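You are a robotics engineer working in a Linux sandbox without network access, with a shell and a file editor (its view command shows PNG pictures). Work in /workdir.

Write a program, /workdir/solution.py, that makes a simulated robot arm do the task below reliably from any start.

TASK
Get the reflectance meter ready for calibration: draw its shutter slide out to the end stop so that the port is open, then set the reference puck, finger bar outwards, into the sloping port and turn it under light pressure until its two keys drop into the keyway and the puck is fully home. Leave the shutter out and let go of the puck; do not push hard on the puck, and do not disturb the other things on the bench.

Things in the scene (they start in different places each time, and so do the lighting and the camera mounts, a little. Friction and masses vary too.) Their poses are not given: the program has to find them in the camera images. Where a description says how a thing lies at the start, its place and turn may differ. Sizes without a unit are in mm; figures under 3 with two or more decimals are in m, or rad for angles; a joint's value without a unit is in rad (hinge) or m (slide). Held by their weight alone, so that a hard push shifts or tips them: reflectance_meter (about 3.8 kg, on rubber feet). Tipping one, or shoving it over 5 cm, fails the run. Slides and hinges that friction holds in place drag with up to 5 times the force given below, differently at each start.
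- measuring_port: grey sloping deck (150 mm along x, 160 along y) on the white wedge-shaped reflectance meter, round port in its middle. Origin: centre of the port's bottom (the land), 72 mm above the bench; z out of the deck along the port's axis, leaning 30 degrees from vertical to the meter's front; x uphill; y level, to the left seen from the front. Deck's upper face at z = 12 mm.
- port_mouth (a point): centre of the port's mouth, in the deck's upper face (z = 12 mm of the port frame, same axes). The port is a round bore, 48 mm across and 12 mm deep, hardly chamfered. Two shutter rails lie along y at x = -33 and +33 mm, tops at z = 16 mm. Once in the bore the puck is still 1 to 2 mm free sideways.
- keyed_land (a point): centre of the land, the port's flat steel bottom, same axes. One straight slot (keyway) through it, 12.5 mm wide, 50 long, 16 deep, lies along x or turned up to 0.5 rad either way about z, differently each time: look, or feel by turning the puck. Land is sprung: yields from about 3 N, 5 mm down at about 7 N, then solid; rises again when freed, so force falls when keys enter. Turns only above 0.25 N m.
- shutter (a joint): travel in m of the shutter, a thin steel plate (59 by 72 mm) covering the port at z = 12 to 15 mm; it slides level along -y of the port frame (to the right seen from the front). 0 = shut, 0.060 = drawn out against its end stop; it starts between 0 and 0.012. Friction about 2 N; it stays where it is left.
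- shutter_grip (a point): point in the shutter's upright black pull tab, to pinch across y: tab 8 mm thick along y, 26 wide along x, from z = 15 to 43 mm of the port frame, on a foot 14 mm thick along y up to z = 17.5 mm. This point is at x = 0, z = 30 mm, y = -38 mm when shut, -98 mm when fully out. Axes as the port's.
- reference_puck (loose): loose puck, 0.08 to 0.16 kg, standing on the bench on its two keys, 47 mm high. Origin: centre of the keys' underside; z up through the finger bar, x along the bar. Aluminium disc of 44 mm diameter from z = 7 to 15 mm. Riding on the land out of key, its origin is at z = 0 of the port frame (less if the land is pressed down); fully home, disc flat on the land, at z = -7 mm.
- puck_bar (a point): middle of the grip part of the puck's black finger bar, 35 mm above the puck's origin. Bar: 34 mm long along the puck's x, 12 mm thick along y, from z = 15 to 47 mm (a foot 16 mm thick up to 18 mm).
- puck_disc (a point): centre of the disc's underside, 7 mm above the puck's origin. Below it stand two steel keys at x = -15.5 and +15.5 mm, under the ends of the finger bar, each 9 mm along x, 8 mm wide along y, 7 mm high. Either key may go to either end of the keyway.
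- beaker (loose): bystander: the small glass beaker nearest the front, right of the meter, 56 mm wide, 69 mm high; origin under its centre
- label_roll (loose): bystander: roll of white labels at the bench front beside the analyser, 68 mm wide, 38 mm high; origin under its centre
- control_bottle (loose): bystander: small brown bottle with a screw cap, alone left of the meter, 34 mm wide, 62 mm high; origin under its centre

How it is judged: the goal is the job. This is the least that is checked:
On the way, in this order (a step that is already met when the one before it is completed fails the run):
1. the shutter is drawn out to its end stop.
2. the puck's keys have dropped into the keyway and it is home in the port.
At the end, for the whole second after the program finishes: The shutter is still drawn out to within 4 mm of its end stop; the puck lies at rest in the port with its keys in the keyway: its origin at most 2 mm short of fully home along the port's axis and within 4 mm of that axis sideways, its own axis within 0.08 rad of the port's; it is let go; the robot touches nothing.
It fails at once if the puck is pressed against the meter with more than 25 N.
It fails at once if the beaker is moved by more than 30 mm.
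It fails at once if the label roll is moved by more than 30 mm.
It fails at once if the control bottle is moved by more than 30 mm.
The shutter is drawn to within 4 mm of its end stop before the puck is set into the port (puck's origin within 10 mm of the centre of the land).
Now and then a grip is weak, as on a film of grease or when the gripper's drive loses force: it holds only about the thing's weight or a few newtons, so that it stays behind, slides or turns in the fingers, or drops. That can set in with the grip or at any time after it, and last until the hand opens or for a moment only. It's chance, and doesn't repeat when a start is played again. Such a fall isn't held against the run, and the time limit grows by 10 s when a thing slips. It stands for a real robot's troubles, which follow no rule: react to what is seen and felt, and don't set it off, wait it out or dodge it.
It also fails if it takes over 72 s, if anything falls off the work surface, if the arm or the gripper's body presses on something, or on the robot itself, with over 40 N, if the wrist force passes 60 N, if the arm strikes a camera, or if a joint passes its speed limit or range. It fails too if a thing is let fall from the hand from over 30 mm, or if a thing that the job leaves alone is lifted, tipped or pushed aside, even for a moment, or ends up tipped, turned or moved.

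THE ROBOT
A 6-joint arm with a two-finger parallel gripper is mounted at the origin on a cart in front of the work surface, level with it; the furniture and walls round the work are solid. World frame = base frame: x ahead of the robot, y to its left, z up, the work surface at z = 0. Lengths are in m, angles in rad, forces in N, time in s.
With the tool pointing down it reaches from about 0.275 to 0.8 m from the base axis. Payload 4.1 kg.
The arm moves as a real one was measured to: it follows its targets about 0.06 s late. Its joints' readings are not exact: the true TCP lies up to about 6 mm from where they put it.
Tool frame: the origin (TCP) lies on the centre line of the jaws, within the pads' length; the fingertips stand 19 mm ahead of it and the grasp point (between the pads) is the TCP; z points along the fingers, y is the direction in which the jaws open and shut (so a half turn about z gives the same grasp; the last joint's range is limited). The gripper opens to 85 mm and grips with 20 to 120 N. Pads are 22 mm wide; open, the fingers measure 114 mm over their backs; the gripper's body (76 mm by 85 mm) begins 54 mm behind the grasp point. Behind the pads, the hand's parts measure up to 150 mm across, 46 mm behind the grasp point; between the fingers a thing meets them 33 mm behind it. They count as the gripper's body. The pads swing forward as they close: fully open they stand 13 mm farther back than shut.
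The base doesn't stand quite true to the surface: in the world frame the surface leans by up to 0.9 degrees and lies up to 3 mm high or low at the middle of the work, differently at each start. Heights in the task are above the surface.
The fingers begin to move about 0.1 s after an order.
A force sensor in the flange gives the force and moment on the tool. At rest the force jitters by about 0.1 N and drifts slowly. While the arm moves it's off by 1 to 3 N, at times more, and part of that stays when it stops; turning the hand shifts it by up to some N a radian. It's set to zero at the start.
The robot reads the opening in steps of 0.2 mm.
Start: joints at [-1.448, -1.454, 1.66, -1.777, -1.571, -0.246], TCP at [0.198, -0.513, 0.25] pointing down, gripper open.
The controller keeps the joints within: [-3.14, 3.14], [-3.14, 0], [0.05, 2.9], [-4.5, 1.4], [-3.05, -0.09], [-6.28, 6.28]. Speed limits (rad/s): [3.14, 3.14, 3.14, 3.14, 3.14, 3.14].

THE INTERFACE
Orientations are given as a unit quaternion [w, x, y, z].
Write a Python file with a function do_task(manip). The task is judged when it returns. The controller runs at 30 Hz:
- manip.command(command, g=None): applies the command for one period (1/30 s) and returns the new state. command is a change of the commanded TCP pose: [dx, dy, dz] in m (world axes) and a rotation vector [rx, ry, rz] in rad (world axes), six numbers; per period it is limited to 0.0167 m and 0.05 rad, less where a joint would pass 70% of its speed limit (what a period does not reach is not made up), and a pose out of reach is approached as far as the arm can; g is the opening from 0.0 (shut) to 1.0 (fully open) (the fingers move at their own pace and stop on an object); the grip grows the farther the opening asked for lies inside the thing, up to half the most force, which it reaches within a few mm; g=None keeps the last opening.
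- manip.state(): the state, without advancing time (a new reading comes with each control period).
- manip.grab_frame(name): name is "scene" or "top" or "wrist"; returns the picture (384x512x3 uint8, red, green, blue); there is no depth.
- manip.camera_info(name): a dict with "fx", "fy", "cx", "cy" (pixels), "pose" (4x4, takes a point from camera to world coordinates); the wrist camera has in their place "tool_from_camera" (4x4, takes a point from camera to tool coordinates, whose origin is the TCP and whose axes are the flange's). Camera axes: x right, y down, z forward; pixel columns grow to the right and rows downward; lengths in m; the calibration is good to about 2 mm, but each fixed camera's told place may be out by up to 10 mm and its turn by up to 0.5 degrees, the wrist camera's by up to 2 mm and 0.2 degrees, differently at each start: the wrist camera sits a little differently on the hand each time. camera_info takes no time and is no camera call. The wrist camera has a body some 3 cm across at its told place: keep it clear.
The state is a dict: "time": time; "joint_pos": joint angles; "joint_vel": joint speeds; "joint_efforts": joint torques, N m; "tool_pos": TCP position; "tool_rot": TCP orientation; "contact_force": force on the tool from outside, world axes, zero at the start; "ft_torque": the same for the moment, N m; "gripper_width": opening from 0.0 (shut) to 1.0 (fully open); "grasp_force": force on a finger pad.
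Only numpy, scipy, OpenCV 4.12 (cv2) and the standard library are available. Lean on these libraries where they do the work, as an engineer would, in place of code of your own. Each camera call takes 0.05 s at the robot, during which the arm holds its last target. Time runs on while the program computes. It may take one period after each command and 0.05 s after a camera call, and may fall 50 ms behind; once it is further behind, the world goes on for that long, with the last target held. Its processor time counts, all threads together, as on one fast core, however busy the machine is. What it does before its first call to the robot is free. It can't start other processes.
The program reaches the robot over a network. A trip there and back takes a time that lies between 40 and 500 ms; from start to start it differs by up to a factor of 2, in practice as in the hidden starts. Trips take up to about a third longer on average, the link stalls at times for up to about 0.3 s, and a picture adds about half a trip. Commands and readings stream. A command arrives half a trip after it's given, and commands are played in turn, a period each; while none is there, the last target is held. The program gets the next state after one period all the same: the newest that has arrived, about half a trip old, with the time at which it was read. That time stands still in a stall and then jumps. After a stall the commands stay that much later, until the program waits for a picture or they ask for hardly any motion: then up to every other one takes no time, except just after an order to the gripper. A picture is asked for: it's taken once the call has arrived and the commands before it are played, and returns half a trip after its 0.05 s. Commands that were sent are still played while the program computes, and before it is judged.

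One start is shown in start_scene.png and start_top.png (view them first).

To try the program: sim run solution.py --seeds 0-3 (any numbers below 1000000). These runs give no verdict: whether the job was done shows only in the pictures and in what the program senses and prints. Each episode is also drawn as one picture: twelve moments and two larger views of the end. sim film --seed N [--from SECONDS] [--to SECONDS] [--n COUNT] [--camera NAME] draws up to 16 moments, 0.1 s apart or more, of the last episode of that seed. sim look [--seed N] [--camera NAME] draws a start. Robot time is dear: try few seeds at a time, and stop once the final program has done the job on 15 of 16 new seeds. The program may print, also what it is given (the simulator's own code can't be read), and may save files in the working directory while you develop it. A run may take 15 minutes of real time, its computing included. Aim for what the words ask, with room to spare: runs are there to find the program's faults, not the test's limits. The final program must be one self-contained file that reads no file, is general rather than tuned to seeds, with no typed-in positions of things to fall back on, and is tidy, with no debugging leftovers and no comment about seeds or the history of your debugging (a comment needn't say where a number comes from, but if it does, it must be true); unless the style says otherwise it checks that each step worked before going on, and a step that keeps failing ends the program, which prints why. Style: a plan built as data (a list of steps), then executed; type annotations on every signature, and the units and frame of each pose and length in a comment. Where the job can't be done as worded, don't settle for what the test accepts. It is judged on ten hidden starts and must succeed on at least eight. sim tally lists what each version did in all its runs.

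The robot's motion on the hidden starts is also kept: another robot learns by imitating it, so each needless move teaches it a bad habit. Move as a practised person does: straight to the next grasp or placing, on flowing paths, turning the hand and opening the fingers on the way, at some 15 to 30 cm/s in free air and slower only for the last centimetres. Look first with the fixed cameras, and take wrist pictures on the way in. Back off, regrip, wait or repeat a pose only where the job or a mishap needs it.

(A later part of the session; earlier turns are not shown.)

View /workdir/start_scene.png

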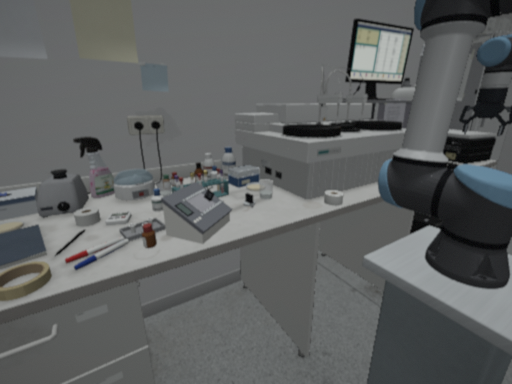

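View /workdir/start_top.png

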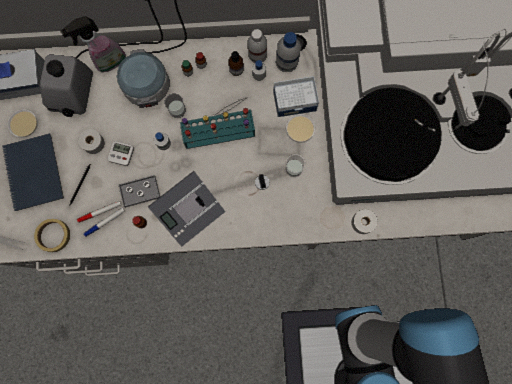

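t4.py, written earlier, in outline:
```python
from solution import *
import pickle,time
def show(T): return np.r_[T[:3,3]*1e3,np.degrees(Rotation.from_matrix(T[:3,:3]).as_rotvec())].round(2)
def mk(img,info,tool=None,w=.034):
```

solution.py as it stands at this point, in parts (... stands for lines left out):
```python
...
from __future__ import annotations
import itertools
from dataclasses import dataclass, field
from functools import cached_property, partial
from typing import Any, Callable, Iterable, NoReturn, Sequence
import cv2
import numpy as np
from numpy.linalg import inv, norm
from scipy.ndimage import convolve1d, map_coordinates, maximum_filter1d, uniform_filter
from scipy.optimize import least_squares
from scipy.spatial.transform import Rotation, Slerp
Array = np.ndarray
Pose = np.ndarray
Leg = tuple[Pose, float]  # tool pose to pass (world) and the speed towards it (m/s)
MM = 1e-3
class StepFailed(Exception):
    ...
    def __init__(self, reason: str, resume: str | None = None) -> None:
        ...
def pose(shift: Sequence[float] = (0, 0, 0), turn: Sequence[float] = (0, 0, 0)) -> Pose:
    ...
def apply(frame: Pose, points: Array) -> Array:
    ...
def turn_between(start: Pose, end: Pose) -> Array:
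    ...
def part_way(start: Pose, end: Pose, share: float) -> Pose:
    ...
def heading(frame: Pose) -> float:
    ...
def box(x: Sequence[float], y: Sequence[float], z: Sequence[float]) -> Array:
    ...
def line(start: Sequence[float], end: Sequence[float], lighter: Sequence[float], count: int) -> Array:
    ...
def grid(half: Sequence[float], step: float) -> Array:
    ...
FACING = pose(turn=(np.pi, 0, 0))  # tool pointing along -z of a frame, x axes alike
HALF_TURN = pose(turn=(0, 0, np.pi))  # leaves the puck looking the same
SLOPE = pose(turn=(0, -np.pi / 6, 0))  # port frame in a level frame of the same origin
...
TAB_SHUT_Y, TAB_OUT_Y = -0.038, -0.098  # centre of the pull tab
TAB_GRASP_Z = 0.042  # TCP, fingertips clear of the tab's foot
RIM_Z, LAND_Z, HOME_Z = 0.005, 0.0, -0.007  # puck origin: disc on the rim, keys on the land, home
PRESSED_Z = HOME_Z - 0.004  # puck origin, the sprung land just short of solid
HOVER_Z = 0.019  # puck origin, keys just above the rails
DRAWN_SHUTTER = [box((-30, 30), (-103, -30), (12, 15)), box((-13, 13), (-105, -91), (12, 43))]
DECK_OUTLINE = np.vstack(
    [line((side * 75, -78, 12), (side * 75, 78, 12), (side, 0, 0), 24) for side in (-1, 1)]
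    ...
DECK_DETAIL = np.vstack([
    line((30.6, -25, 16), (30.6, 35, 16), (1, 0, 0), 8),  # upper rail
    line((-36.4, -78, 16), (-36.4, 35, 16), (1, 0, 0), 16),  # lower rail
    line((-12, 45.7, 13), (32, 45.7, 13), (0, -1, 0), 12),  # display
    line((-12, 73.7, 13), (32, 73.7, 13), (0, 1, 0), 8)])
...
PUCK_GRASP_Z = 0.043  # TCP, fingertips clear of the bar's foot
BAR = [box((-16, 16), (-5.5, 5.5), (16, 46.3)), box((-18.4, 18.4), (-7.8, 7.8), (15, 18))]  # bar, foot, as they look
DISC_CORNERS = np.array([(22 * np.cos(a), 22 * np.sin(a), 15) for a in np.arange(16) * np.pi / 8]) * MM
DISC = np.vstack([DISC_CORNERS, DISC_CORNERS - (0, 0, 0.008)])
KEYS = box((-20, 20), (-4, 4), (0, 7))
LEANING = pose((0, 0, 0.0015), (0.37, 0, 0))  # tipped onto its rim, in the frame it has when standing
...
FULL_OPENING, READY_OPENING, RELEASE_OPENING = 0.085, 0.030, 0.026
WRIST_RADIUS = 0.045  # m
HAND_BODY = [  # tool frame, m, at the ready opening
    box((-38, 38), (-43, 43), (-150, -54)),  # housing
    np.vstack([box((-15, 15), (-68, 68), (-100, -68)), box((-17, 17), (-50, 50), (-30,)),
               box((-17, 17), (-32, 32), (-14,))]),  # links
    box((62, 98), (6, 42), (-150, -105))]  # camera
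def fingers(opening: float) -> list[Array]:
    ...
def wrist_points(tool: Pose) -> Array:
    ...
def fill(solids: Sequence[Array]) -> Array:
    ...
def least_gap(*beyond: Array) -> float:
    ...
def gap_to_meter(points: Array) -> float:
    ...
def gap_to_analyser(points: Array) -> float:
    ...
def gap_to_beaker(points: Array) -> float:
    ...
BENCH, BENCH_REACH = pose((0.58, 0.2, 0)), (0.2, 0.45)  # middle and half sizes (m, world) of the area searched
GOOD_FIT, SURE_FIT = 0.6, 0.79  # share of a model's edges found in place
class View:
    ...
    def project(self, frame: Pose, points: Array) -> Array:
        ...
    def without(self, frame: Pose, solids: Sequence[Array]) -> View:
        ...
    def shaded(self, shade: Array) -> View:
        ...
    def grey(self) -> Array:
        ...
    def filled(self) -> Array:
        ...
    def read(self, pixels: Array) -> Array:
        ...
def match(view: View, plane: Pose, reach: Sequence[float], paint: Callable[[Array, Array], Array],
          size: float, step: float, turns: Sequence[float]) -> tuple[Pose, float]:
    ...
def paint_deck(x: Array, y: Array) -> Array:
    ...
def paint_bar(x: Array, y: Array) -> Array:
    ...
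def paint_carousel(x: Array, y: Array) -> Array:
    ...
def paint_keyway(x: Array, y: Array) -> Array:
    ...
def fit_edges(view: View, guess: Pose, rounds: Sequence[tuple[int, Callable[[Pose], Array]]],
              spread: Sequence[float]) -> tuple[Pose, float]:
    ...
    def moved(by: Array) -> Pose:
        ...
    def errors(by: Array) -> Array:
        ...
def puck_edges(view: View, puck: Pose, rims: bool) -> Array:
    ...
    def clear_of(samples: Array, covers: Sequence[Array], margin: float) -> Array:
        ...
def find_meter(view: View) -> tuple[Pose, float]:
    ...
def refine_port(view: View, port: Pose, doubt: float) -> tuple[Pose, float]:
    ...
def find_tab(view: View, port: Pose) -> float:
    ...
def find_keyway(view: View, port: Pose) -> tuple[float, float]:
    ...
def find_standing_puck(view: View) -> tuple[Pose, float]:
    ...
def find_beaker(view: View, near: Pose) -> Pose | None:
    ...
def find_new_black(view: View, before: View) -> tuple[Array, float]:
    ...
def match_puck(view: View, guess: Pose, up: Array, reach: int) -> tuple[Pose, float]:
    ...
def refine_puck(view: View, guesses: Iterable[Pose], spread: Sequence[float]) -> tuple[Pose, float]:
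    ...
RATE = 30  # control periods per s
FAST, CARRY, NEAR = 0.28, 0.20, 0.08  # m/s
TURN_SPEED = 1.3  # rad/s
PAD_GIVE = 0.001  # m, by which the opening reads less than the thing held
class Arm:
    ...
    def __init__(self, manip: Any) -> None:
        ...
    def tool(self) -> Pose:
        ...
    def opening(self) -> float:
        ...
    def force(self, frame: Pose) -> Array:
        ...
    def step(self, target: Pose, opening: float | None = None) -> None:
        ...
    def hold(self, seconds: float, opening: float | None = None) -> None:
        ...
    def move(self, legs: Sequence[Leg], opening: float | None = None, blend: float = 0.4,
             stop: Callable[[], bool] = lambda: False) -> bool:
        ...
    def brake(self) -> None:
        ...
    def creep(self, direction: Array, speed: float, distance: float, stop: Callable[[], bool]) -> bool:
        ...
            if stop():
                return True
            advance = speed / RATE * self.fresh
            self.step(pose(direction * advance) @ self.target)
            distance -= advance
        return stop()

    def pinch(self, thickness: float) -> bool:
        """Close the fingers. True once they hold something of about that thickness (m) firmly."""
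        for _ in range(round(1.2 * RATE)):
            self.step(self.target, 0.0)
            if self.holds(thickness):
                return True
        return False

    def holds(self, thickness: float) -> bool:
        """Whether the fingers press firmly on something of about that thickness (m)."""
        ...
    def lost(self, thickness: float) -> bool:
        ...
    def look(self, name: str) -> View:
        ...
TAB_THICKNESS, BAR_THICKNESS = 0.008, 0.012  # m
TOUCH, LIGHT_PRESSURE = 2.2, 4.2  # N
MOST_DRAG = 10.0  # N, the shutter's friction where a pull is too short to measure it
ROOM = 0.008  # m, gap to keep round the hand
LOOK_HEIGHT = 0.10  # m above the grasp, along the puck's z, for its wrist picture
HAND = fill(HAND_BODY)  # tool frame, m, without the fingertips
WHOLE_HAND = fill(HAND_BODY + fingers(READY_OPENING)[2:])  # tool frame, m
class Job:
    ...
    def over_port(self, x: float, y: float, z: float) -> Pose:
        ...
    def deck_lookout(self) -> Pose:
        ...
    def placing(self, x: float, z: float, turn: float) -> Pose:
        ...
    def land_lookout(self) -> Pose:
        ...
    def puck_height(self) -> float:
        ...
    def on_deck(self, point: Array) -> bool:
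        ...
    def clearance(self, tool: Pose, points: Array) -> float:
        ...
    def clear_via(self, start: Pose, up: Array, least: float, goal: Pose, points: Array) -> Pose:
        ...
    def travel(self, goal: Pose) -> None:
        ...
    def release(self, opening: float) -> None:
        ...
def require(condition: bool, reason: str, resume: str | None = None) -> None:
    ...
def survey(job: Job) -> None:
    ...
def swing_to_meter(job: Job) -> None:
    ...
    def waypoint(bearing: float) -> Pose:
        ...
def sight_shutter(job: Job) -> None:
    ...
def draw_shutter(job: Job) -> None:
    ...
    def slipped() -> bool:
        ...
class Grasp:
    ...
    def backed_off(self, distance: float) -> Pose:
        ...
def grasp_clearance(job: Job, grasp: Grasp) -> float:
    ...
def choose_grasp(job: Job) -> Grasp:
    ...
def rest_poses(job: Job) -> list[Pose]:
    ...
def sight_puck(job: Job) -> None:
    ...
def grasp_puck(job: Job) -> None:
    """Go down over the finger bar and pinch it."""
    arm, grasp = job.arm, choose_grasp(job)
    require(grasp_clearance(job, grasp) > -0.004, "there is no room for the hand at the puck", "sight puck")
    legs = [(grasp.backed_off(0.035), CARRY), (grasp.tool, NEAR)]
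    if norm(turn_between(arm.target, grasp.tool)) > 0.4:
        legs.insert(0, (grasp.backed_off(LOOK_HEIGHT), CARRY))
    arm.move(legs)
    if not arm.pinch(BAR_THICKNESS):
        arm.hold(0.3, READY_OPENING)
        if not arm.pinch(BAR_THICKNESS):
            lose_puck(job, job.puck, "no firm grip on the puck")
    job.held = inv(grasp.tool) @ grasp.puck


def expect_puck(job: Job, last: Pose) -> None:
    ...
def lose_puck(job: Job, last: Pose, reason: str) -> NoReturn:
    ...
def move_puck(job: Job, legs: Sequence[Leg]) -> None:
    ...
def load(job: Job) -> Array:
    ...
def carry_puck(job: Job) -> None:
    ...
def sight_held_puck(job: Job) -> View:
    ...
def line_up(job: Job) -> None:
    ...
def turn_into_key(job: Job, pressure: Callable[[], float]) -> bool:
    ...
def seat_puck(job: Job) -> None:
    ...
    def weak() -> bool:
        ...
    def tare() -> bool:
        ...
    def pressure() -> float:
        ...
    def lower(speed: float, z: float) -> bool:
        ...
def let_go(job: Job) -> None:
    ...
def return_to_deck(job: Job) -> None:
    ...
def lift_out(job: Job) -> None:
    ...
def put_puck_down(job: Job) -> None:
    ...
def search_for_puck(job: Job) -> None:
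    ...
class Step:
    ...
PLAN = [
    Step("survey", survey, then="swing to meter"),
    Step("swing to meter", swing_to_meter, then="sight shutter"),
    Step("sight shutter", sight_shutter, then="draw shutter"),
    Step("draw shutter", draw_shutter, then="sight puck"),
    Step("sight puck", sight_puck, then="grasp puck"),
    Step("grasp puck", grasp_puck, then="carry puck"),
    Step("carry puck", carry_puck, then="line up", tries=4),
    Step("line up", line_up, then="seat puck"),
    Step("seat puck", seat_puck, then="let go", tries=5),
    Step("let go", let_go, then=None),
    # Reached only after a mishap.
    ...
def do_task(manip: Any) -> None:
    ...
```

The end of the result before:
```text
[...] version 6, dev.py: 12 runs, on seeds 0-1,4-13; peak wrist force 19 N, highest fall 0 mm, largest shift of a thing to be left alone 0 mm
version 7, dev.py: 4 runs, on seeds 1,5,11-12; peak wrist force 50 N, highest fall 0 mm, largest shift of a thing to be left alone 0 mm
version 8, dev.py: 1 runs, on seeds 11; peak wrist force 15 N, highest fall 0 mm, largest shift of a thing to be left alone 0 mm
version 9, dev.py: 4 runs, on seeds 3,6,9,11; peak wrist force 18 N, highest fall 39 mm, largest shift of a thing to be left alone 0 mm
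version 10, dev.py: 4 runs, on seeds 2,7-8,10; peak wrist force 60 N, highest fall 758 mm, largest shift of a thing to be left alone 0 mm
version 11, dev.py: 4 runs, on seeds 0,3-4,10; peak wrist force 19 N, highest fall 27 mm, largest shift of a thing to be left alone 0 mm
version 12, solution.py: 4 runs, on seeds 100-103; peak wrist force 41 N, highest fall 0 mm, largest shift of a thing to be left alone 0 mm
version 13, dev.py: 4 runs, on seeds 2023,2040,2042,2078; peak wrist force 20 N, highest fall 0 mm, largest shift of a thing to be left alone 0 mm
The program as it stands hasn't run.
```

```bash
cd /workdir && cat lk.py; sed -n 995,1020p solution.py; ls | head -80
```

```text
from t4 import *
import glob
class A: pass
D=[pickle.load(open(f'd/seed{s}.pkl','rb'))['top_info'] for s in range(12)]
T=np.eye(4); T[:3,3]=np.mean([d['pose'][:3,3] for d in D],0); T[:3,:3]=Rotation.from_matrix([d['pose'][:3,:3] for d in D]).mean().as_matrix(); info=dict(D[0],pose=T)
R=[]
for f in sorted(glob.glob('lk/*.png'))+sorted(glob.glob('d/seed*.pkl')):
    if f[0]=='l': im=cv2.imread(f)[...,::-1].copy(); v=mk(im,info); n=-int(f[3:7])
    else: d=pickle.load(open(f,'rb')); v=mk(d['top'],d['top_info']); im=v.image; n=int(f[6:-4])
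    a=A(); a.look=lambda n:v; j=Job(a)
    try: survey(j)
    except StepFailed as e: print(f,im.shape,e); continue
    vv=v.without(j.port, [box((-75, 75), (-80, 80), (12, 13))]); s1=find_standing_puck(vv)[1]; s2=find_standing_puck(vv.without(j.puck,[box((-26,26),(-26,26),(0,47))]))[1]
    b=j.beaker if j.beaker is not None else pose((2,0,0)); sb=j.beaker is not None
    a.target=j.over_port(0,-.1,.042); t=time.time(); g=choose_grasp(j); t=time.time()-t; h=inv(g.tool)@g.puck
    P=apply(inv(b)@g.tool,WHOLE_HAND); gb=least_gap(np.hypot(P[:,0],P[:,1])-.029,P[:,2]-.069)
    R.append([n,s1*100,s2*100,sb*100,*(j.puck-j.analyser)[:2,3]*1e3,np.degrees(heading(g.tool)),show(FACING@h)[4],np.degrees(np.arccos(g.puck[2,2])),grasp_clearance(j,g)*1e3,gb*1e3,norm((b-j.puck)[:2,3])*1e3,t*1e3])
R=np.array(R); print('seed s1 s2 sb dx dy head lean roll gap gapbeaker dbeaker ms');print(R.min(0).round(),R.max(0).round(),sep='\n'); print(R[np.argsort(R[:,9])][:18].round()); print(R[np.argsort(R[:,10])][:8].round()); print((R[:,8]>1).mean())
print(np.sort(R[:,11]).round()[:70]); print(np.unique(R[:,7:9].round()+0,axis=0,return_counts=True))def do_task(manip: Any) -> None:
    """Run the plan; after a failed check, go on from the step that it names."""
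    job, steps = Job(Arm(manip)), {step.name: step for step in PLAN}
    failures = dict.fromkeys(steps, 0)
    name = PLAN[0].name
    while name is not None:
        step = steps[name]
        try:
            step.action(job)
            name = step.then
        except StepFailed as failure:
            failures[name] += 1
            print(f"{job.arm.state['time']:.1f} s, {name}: {failure}")
            if failures[name] >= step.tries:
                print(f"Giving up: '{name}' failed {step.tries} times.")
                return
            name = failure.resume or name
    print("Done: the shutter is out and the puck is home.")
base.py
d
dev.py
ex.py
grab.py
ids.txt
inj.sh
inj.txt
lg.py
lk
lk.py
m.txt
mc.py
mot.py
o.png
per.py
pics
solution.py
start_scene.png
start_top.png
t1.py
t10.py
t11.py
t2.py
t3.py
t4.py
t5.py
t6.py
t7.py
t8.py
t9.py
v.py
vis.py
vw.py
wrap.txt
```

```bash
cd /workdir && cat > lk2.py <<'E'
from t4 import *
import glob
class A: pass
D=[pickle.load(open(f'd/seed{s}.pkl','rb'))['top_info'] for s in range(12)]
T=np.eye(4); T[:3,3]=np.mean([d['pose'][:3,3] for d in D],0); T[:3,:3]=Rotation.from_matrix([d['pose'][:3,:3] for d in D]).mean().as_matrix(); info=dict(D[0],pose=T)
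R=[]
for f in sorted(glob.glob('lk/*.png'))+sorted(glob.glob('d/seed*.pkl')):
    if f[0]=='l': im=cv2.imread(f)[...,::-1].copy(); v=mk(im,info); n=-int(f[3:7])
    else: d=pickle.load(open(f,'rb')); v=mk(d['top'],d['top_info']); im=v.image; n=int(f[6:-4])
    a=A(); a.look=lambda n:v; j=Job(a)
    try: survey(j)
    except StepFailed as e: print(f,im.shape,e); continue
    liquid=pose((0,0,.025)); vv=j.first_view; vv=vv.shaded(128+6*(vv.image[...,1].astype(int)-vv.image[...,0]))
    mid=pose((j.puck[:3,3]+j.port[:3,3])/2*(1,1,0))
    disc,sc=match(vv,mid@liquid,(.25,.25),lambda x,y:np.hypot(x,y)<24,.036,.002,[0.])
    b=disc@inv(liquid)
    a.target=j.over_port(0,-.1,.042); g=choose_grasp(j); j.held=inv(g.tool)@g.puck
    goal=j.land_lookout(); P=load(j); via=j.clear_via(g.tool,g.puck[:3,2],.06,goal,P)
    gap=min(gap_to_beaker(apply(inv(b)@part_way(via,goal,s),P)) for s in np.linspace(0,1,20))
    R.append([n,sc*100,j.beaker is not None,*(b-j.puck)[:2,3]*1e3,*(b-j.port)[:2,3]*1e3,gap*1e3,np.degrees(np.arccos(g.puck[2,2]))])
R=np.array(R); print(R.min(0).round(),R.max(0).round(),sep='\n'); print(R[np.argsort(R[:,7])][:15].round()); print(np.unique(R[:,8].round(),return_counts=True))
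E
python lk2.py
```

```text
[-2079.    61.     0.  -138.  -202.   -82.  -336.    23.     0.]
[2078.   88.    1.  227.  245.  223.   71.  230.   20.]
[[-2023.    81.     1.    72.    48.    24.  -212.    23.    20.]
 [ 2023.    81.     1.    73.    49.    31.  -213.    27.    20.]
 [ 2004.    75.     1.    85.    20.    67.  -164.    31.    20.]
 [-2004.    77.     1.    85.     9.    43.  -169.    32.    10.]
 [-2031.    70.     1.    75.   -29.   121.  -239.    34.    10.]
 [-2048.    83.     1.    48.   -69.    64.  -219.    34.     0.]
 [-2009.    82.     1.    66.   -52.    54.  -300.    35.     0.]
 [-2043.    81.     1.    87.    17.    21.  -201.    35.     0.]
 [-2067.    82.     1.    80.   -30.    84.  -258.    36.     0.]
 [-2063.    76.     1.    43.   -75.    33.  -237.    36.     0.]
 [-2003.    82.     1.    64.   -53.   116.  -231.    38.    10.]
 [-2013.    82.     1.    55.   -69.    93.  -239.    39.     0.]
 [-2029.    84.     1.    75.   -55.   -31.  -305.    43.     0.]
 [-2055.    79.     1.   -14.  -123.    14.  -265.    44.    20.]
 [-2002.    81.     1.    75.   -58.    21.  -230.    45.     0.]]
(array([ 0., 10., 20.]), array([72, 11, 18]))
```

```bash
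cd /workdir && python - <<'E'
s=open('solution.py').read()
s=s.replace('''    def pinch(self, thickness: float) -> bool:
        """Close the fingers. True once they hold something of about that thickness (m) firmly."""
        for _ in range(round(1.2 * RATE)):
            self.step(self.target, 0.0)
''','''    def pinch(self, thickness: float, rise: float = 0.0) -> bool:
        """Close the fingers, rising (m) as they meet. True once they hold a thing of that thickness (m) firmly."""
        start = self.target
        for seconds in np.arange(0, 1.2, 1 / RATE):
            self.step(pose((0, 0, np.interp(seconds, (0.05, 0.2), (0, rise)))) @ start, 0.0)
''')
s=s.replace('''    arm.move(legs)
    if not arm.pinch(BAR_THICKNESS):
''','''    arm.move(legs)
    rise = 0.01 * norm(turn_between(job.puck, grasp.puck) ) 
    if not arm.pinch(BAR_THICKNESS, rise):
''')
s=s.replace('''    rise = 0.01 * norm(turn_between(job.puck, grasp.puck) ) 
''','''    rise = 0.01 * norm(np.cross(job.puck[:3, 2], grasp.puck[:3, 2]))  # m, so that a rocking puck does not jam
''')
open('solution.py','w').write(s)
E
cat solution.py wrap.txt > dev.py; sim run dev.py --seeds 2078,2004,2055 | cut -c1-220
```

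```text
seed 2078: ran (21.29 s, 0.31 s of it while the program computed)
  peaks (forces smoothed over 0.04 s; joint_speed as a share of its limit): {'wrist_N': 17.78, 'joint_speed': 0.39}
  printed:
      0.0 survey          q[0.99] dF [0. 0. 0.] 
      0.2 swing to meter  q[] dF [4.7 2.  3.4] 
      3.9 sight shutter   q[1.0] dF [0. 0. 0.] 
      4.2 draw shutter    q[] dF [ 4.9 17.5  7.8] 
      8.0 sight puck      q[0.95] dF [ 3.7 18.7  5. ] puck [429.7  46.5  -2.9  -0.   -0.   51.9] in port [-237.9 -149.9   51.2    3.1   29.9    9.3]
     10.6 grasp puck      q[] dF [4.6 3.  9.6] 
     12.2 carry puck      q[] dF [0.9 1.5 2. ] 
     14.0 line up         q[0.85, 1.0] dF [1.1 0.7 0.9] held [ -8.    0.  -48.8   0.   10.1  -0.1] key 0.04 puck [-0.3  0.1 19.5  0.   0.   2.3]
     15.1 seat puck       q[0.52, 0.16, 0.17, 0.74, 0.91, 0.99] dF [1.2 0.6 1.1] held [-18.2   0.  -53.7  -0.   17.5  -0.2] key 0.04 puck [-0.1  0.  -9.5  0.   0.   2.3]
    Seen: puck at [-2.3 -0.4 -7.9] mm in the port frame, shutter drawn 60.0 mm.
     18.6 let go          q[0.87] dF [1.2 1.1 2.1] puck [502.8 314.2  61.7  10.5 -29.6  43.3] in port [-2.3 -0.4 -7.9  0.2 -0.3  1.7]
    Done: the shutter is out and the puck is home.
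    rec r267430_1
seed 2004: ran (36.81 s, 1.23 s of it while the program computed)
  peaks (forces smoothed over 0.04 s; joint_speed as a share of its limit): {'wrist_N': 18.27, 'joint_speed': 0.49}
  printed:
      0.0 survey          q[0.85] dF [0. 0. 0.] 
      0.2 swing to meter  q[] dF [3.1 3.8 2.9] 
      4.0 sight shutter   q[0.98] dF [0. 0. 0.] 
      4.2 draw shutter    q[] dF [ 5.3 17.5  8.4] 
      8.1 sight puck      q[0.9] dF [2.6 3.9 3.2] puck [549.1  89.   -1.7   0.1   0.2 151. ] in port [-142.3 -146.3   -4.6   30.2   18.8  112.1]
     10.8 grasp puck      q[] dF [7.4 1.6 8.2] 
     12.5 carry puck      q[] dF [2.1 3.9 2.2] 
     14.8 line up         q[0.44, 0.82, 0.97] dF [0.8 0.9 1. ] held [ 24.1   1.7 -43.2   0.1 -29.6  -0.1] key 0.20 puck [-0.2  0.2 19.4  0.   0.  11.4]
    rec r267709_0
     15.9 seat puck       q[0.57, 0.44, 0.31, 0.35, 0.35, 0.78] dF [2.7 0.9 8.2] held [ 24.1   1.8 -43.3   0.2 -29.6  -0.1] key 0.20 puck [-0.4 -0.   1.   0.   0.1 11.5]
    18.5 s, seat puck: the puck caught on the rim
     18.5 seat puck       q[0.28, 0.37, 0.38, 0.67, 0.8, 0.64] dF [ 5.1  5.  18.6] held [ 24.7   1.8 -42.5   0.3 -30.2   0. ] key 0.52 puck [ 1.8 -0.5  2.7  0.1 -0.7 27.3]
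    Seen: puck at [-3.  -0.7 -0.1] mm in the port frame, shutter drawn 59.0 mm.
     25.4 let go          q[0.9] dF [ 2.5  4.2 14.9] puck [559.5 275.7  70.7   0.1 -32.8  62.8] in port [-3.  -0.7 -0.1 -2.6 -0.7 28.8]
    26.7 s, let go: the puck is not home
     26.7 grasp puck      q[] dF [2.2 2.  1.7] 
     28.7 carry puck      q[] dF [3.  2.6 3.5] 
     29.8 line up         q[0.85, 0.94] dF [1.5 0.6 1.3] held [  1.    0.6 -45.3  -0.    0.5  -0. ] key 0.20 puck [-0.2  0.1 19.3  0.   0.  11.4]
     30.8 seat puck       q[0.86, 0.91] dF [0.6 0.4 3.6] held [  0.9   0.7 -45.4  -0.    0.7  -0.2] key 0.20 puck [-0.1 -0.  -8.4  0.   0.  11.5]
    Seen: puck at [-2.4 -0.2 -7.5] mm in the port frame, shutter drawn 59.5 mm.
     34.1 let go          q[0.81] dF [2.1 1.4 4.8] puck [563.6 279.2  64.8   7.5 -30.   43.5] in port [-2.4 -0.2 -7.5  0.2 -0.4  8.3]
    Done: the shutter is out and the puck is home.
seed 2055: ran (22.57 s, 0.21 s of it while the program computed)
  peaks (forces smoothed over 0.04 s; joint_speed as a share of its limit): {'wrist_N': 13.25, 'joint_speed': 0.48}
  printed:
      0.0 survey          q[1.0] dF [0. 0. 0.] 
      0.2 swing to meter  q[] dF [6.1 3.8 3.1] 
      4.4 sight shutter   q[0.92] dF [0. 0. 0.] 
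      4.6 draw shutter    q[] dF [ 2.9 13.2  5. ] 
      8.3 sight puck      q[0.95] dF [ 3.9 12.9  5.2] puck [598.6 263.3  -1.7  -0.   -0.2 173.5] in port [ -92.8 -135.4  -34.6   35.4   14.   131.3]
     11.0 grasp puck      q[] dF [1.4 2.5 2.7] 
     12.7 carry puck      q[] dF [2.2 6.6 2. ] 
     15.4 line up         q[0.86, 0.99] dF [1.1 0.7 2. ] held [ 23.1   0.9 -43.   -0.  -29.7  -0.1] key -0.24 puck [ -0.4  -0.2  20.3  -0.    0.  -13.7]
     16.5 seat puck       q[0.94, 0.88] dF [0.6 0.7 3. ] held [ 22.7   0.9 -43.9  -0.1 -29.   -0. ] key -0.24 puck [ -0.2   0.   -8.2   0.    0.  -13.8]
    Seen: puck at [-2.4  0.6 -7.4] mm in the port frame, shutter drawn 60.0 mm.
     19.8 let go          q[0.89] dF [1.3 0.8 4.2] puck [564.3 410.8  66.   13.9 -27.7  24. ] in port [ -2.4   0.6  -7.4   0.1  -0.3 -14. ]
    Done: the shutter is out and the puck is home.
    rec r268993_0
seed 2004 drawn, picture: /workdir/pics/film_79_2004.png
seed 2055 drawn, picture: /workdir/pics/film_79_2055.png
seed 2078 drawn, picture: /workdir/pics/film_79_2078.png
3 run
```

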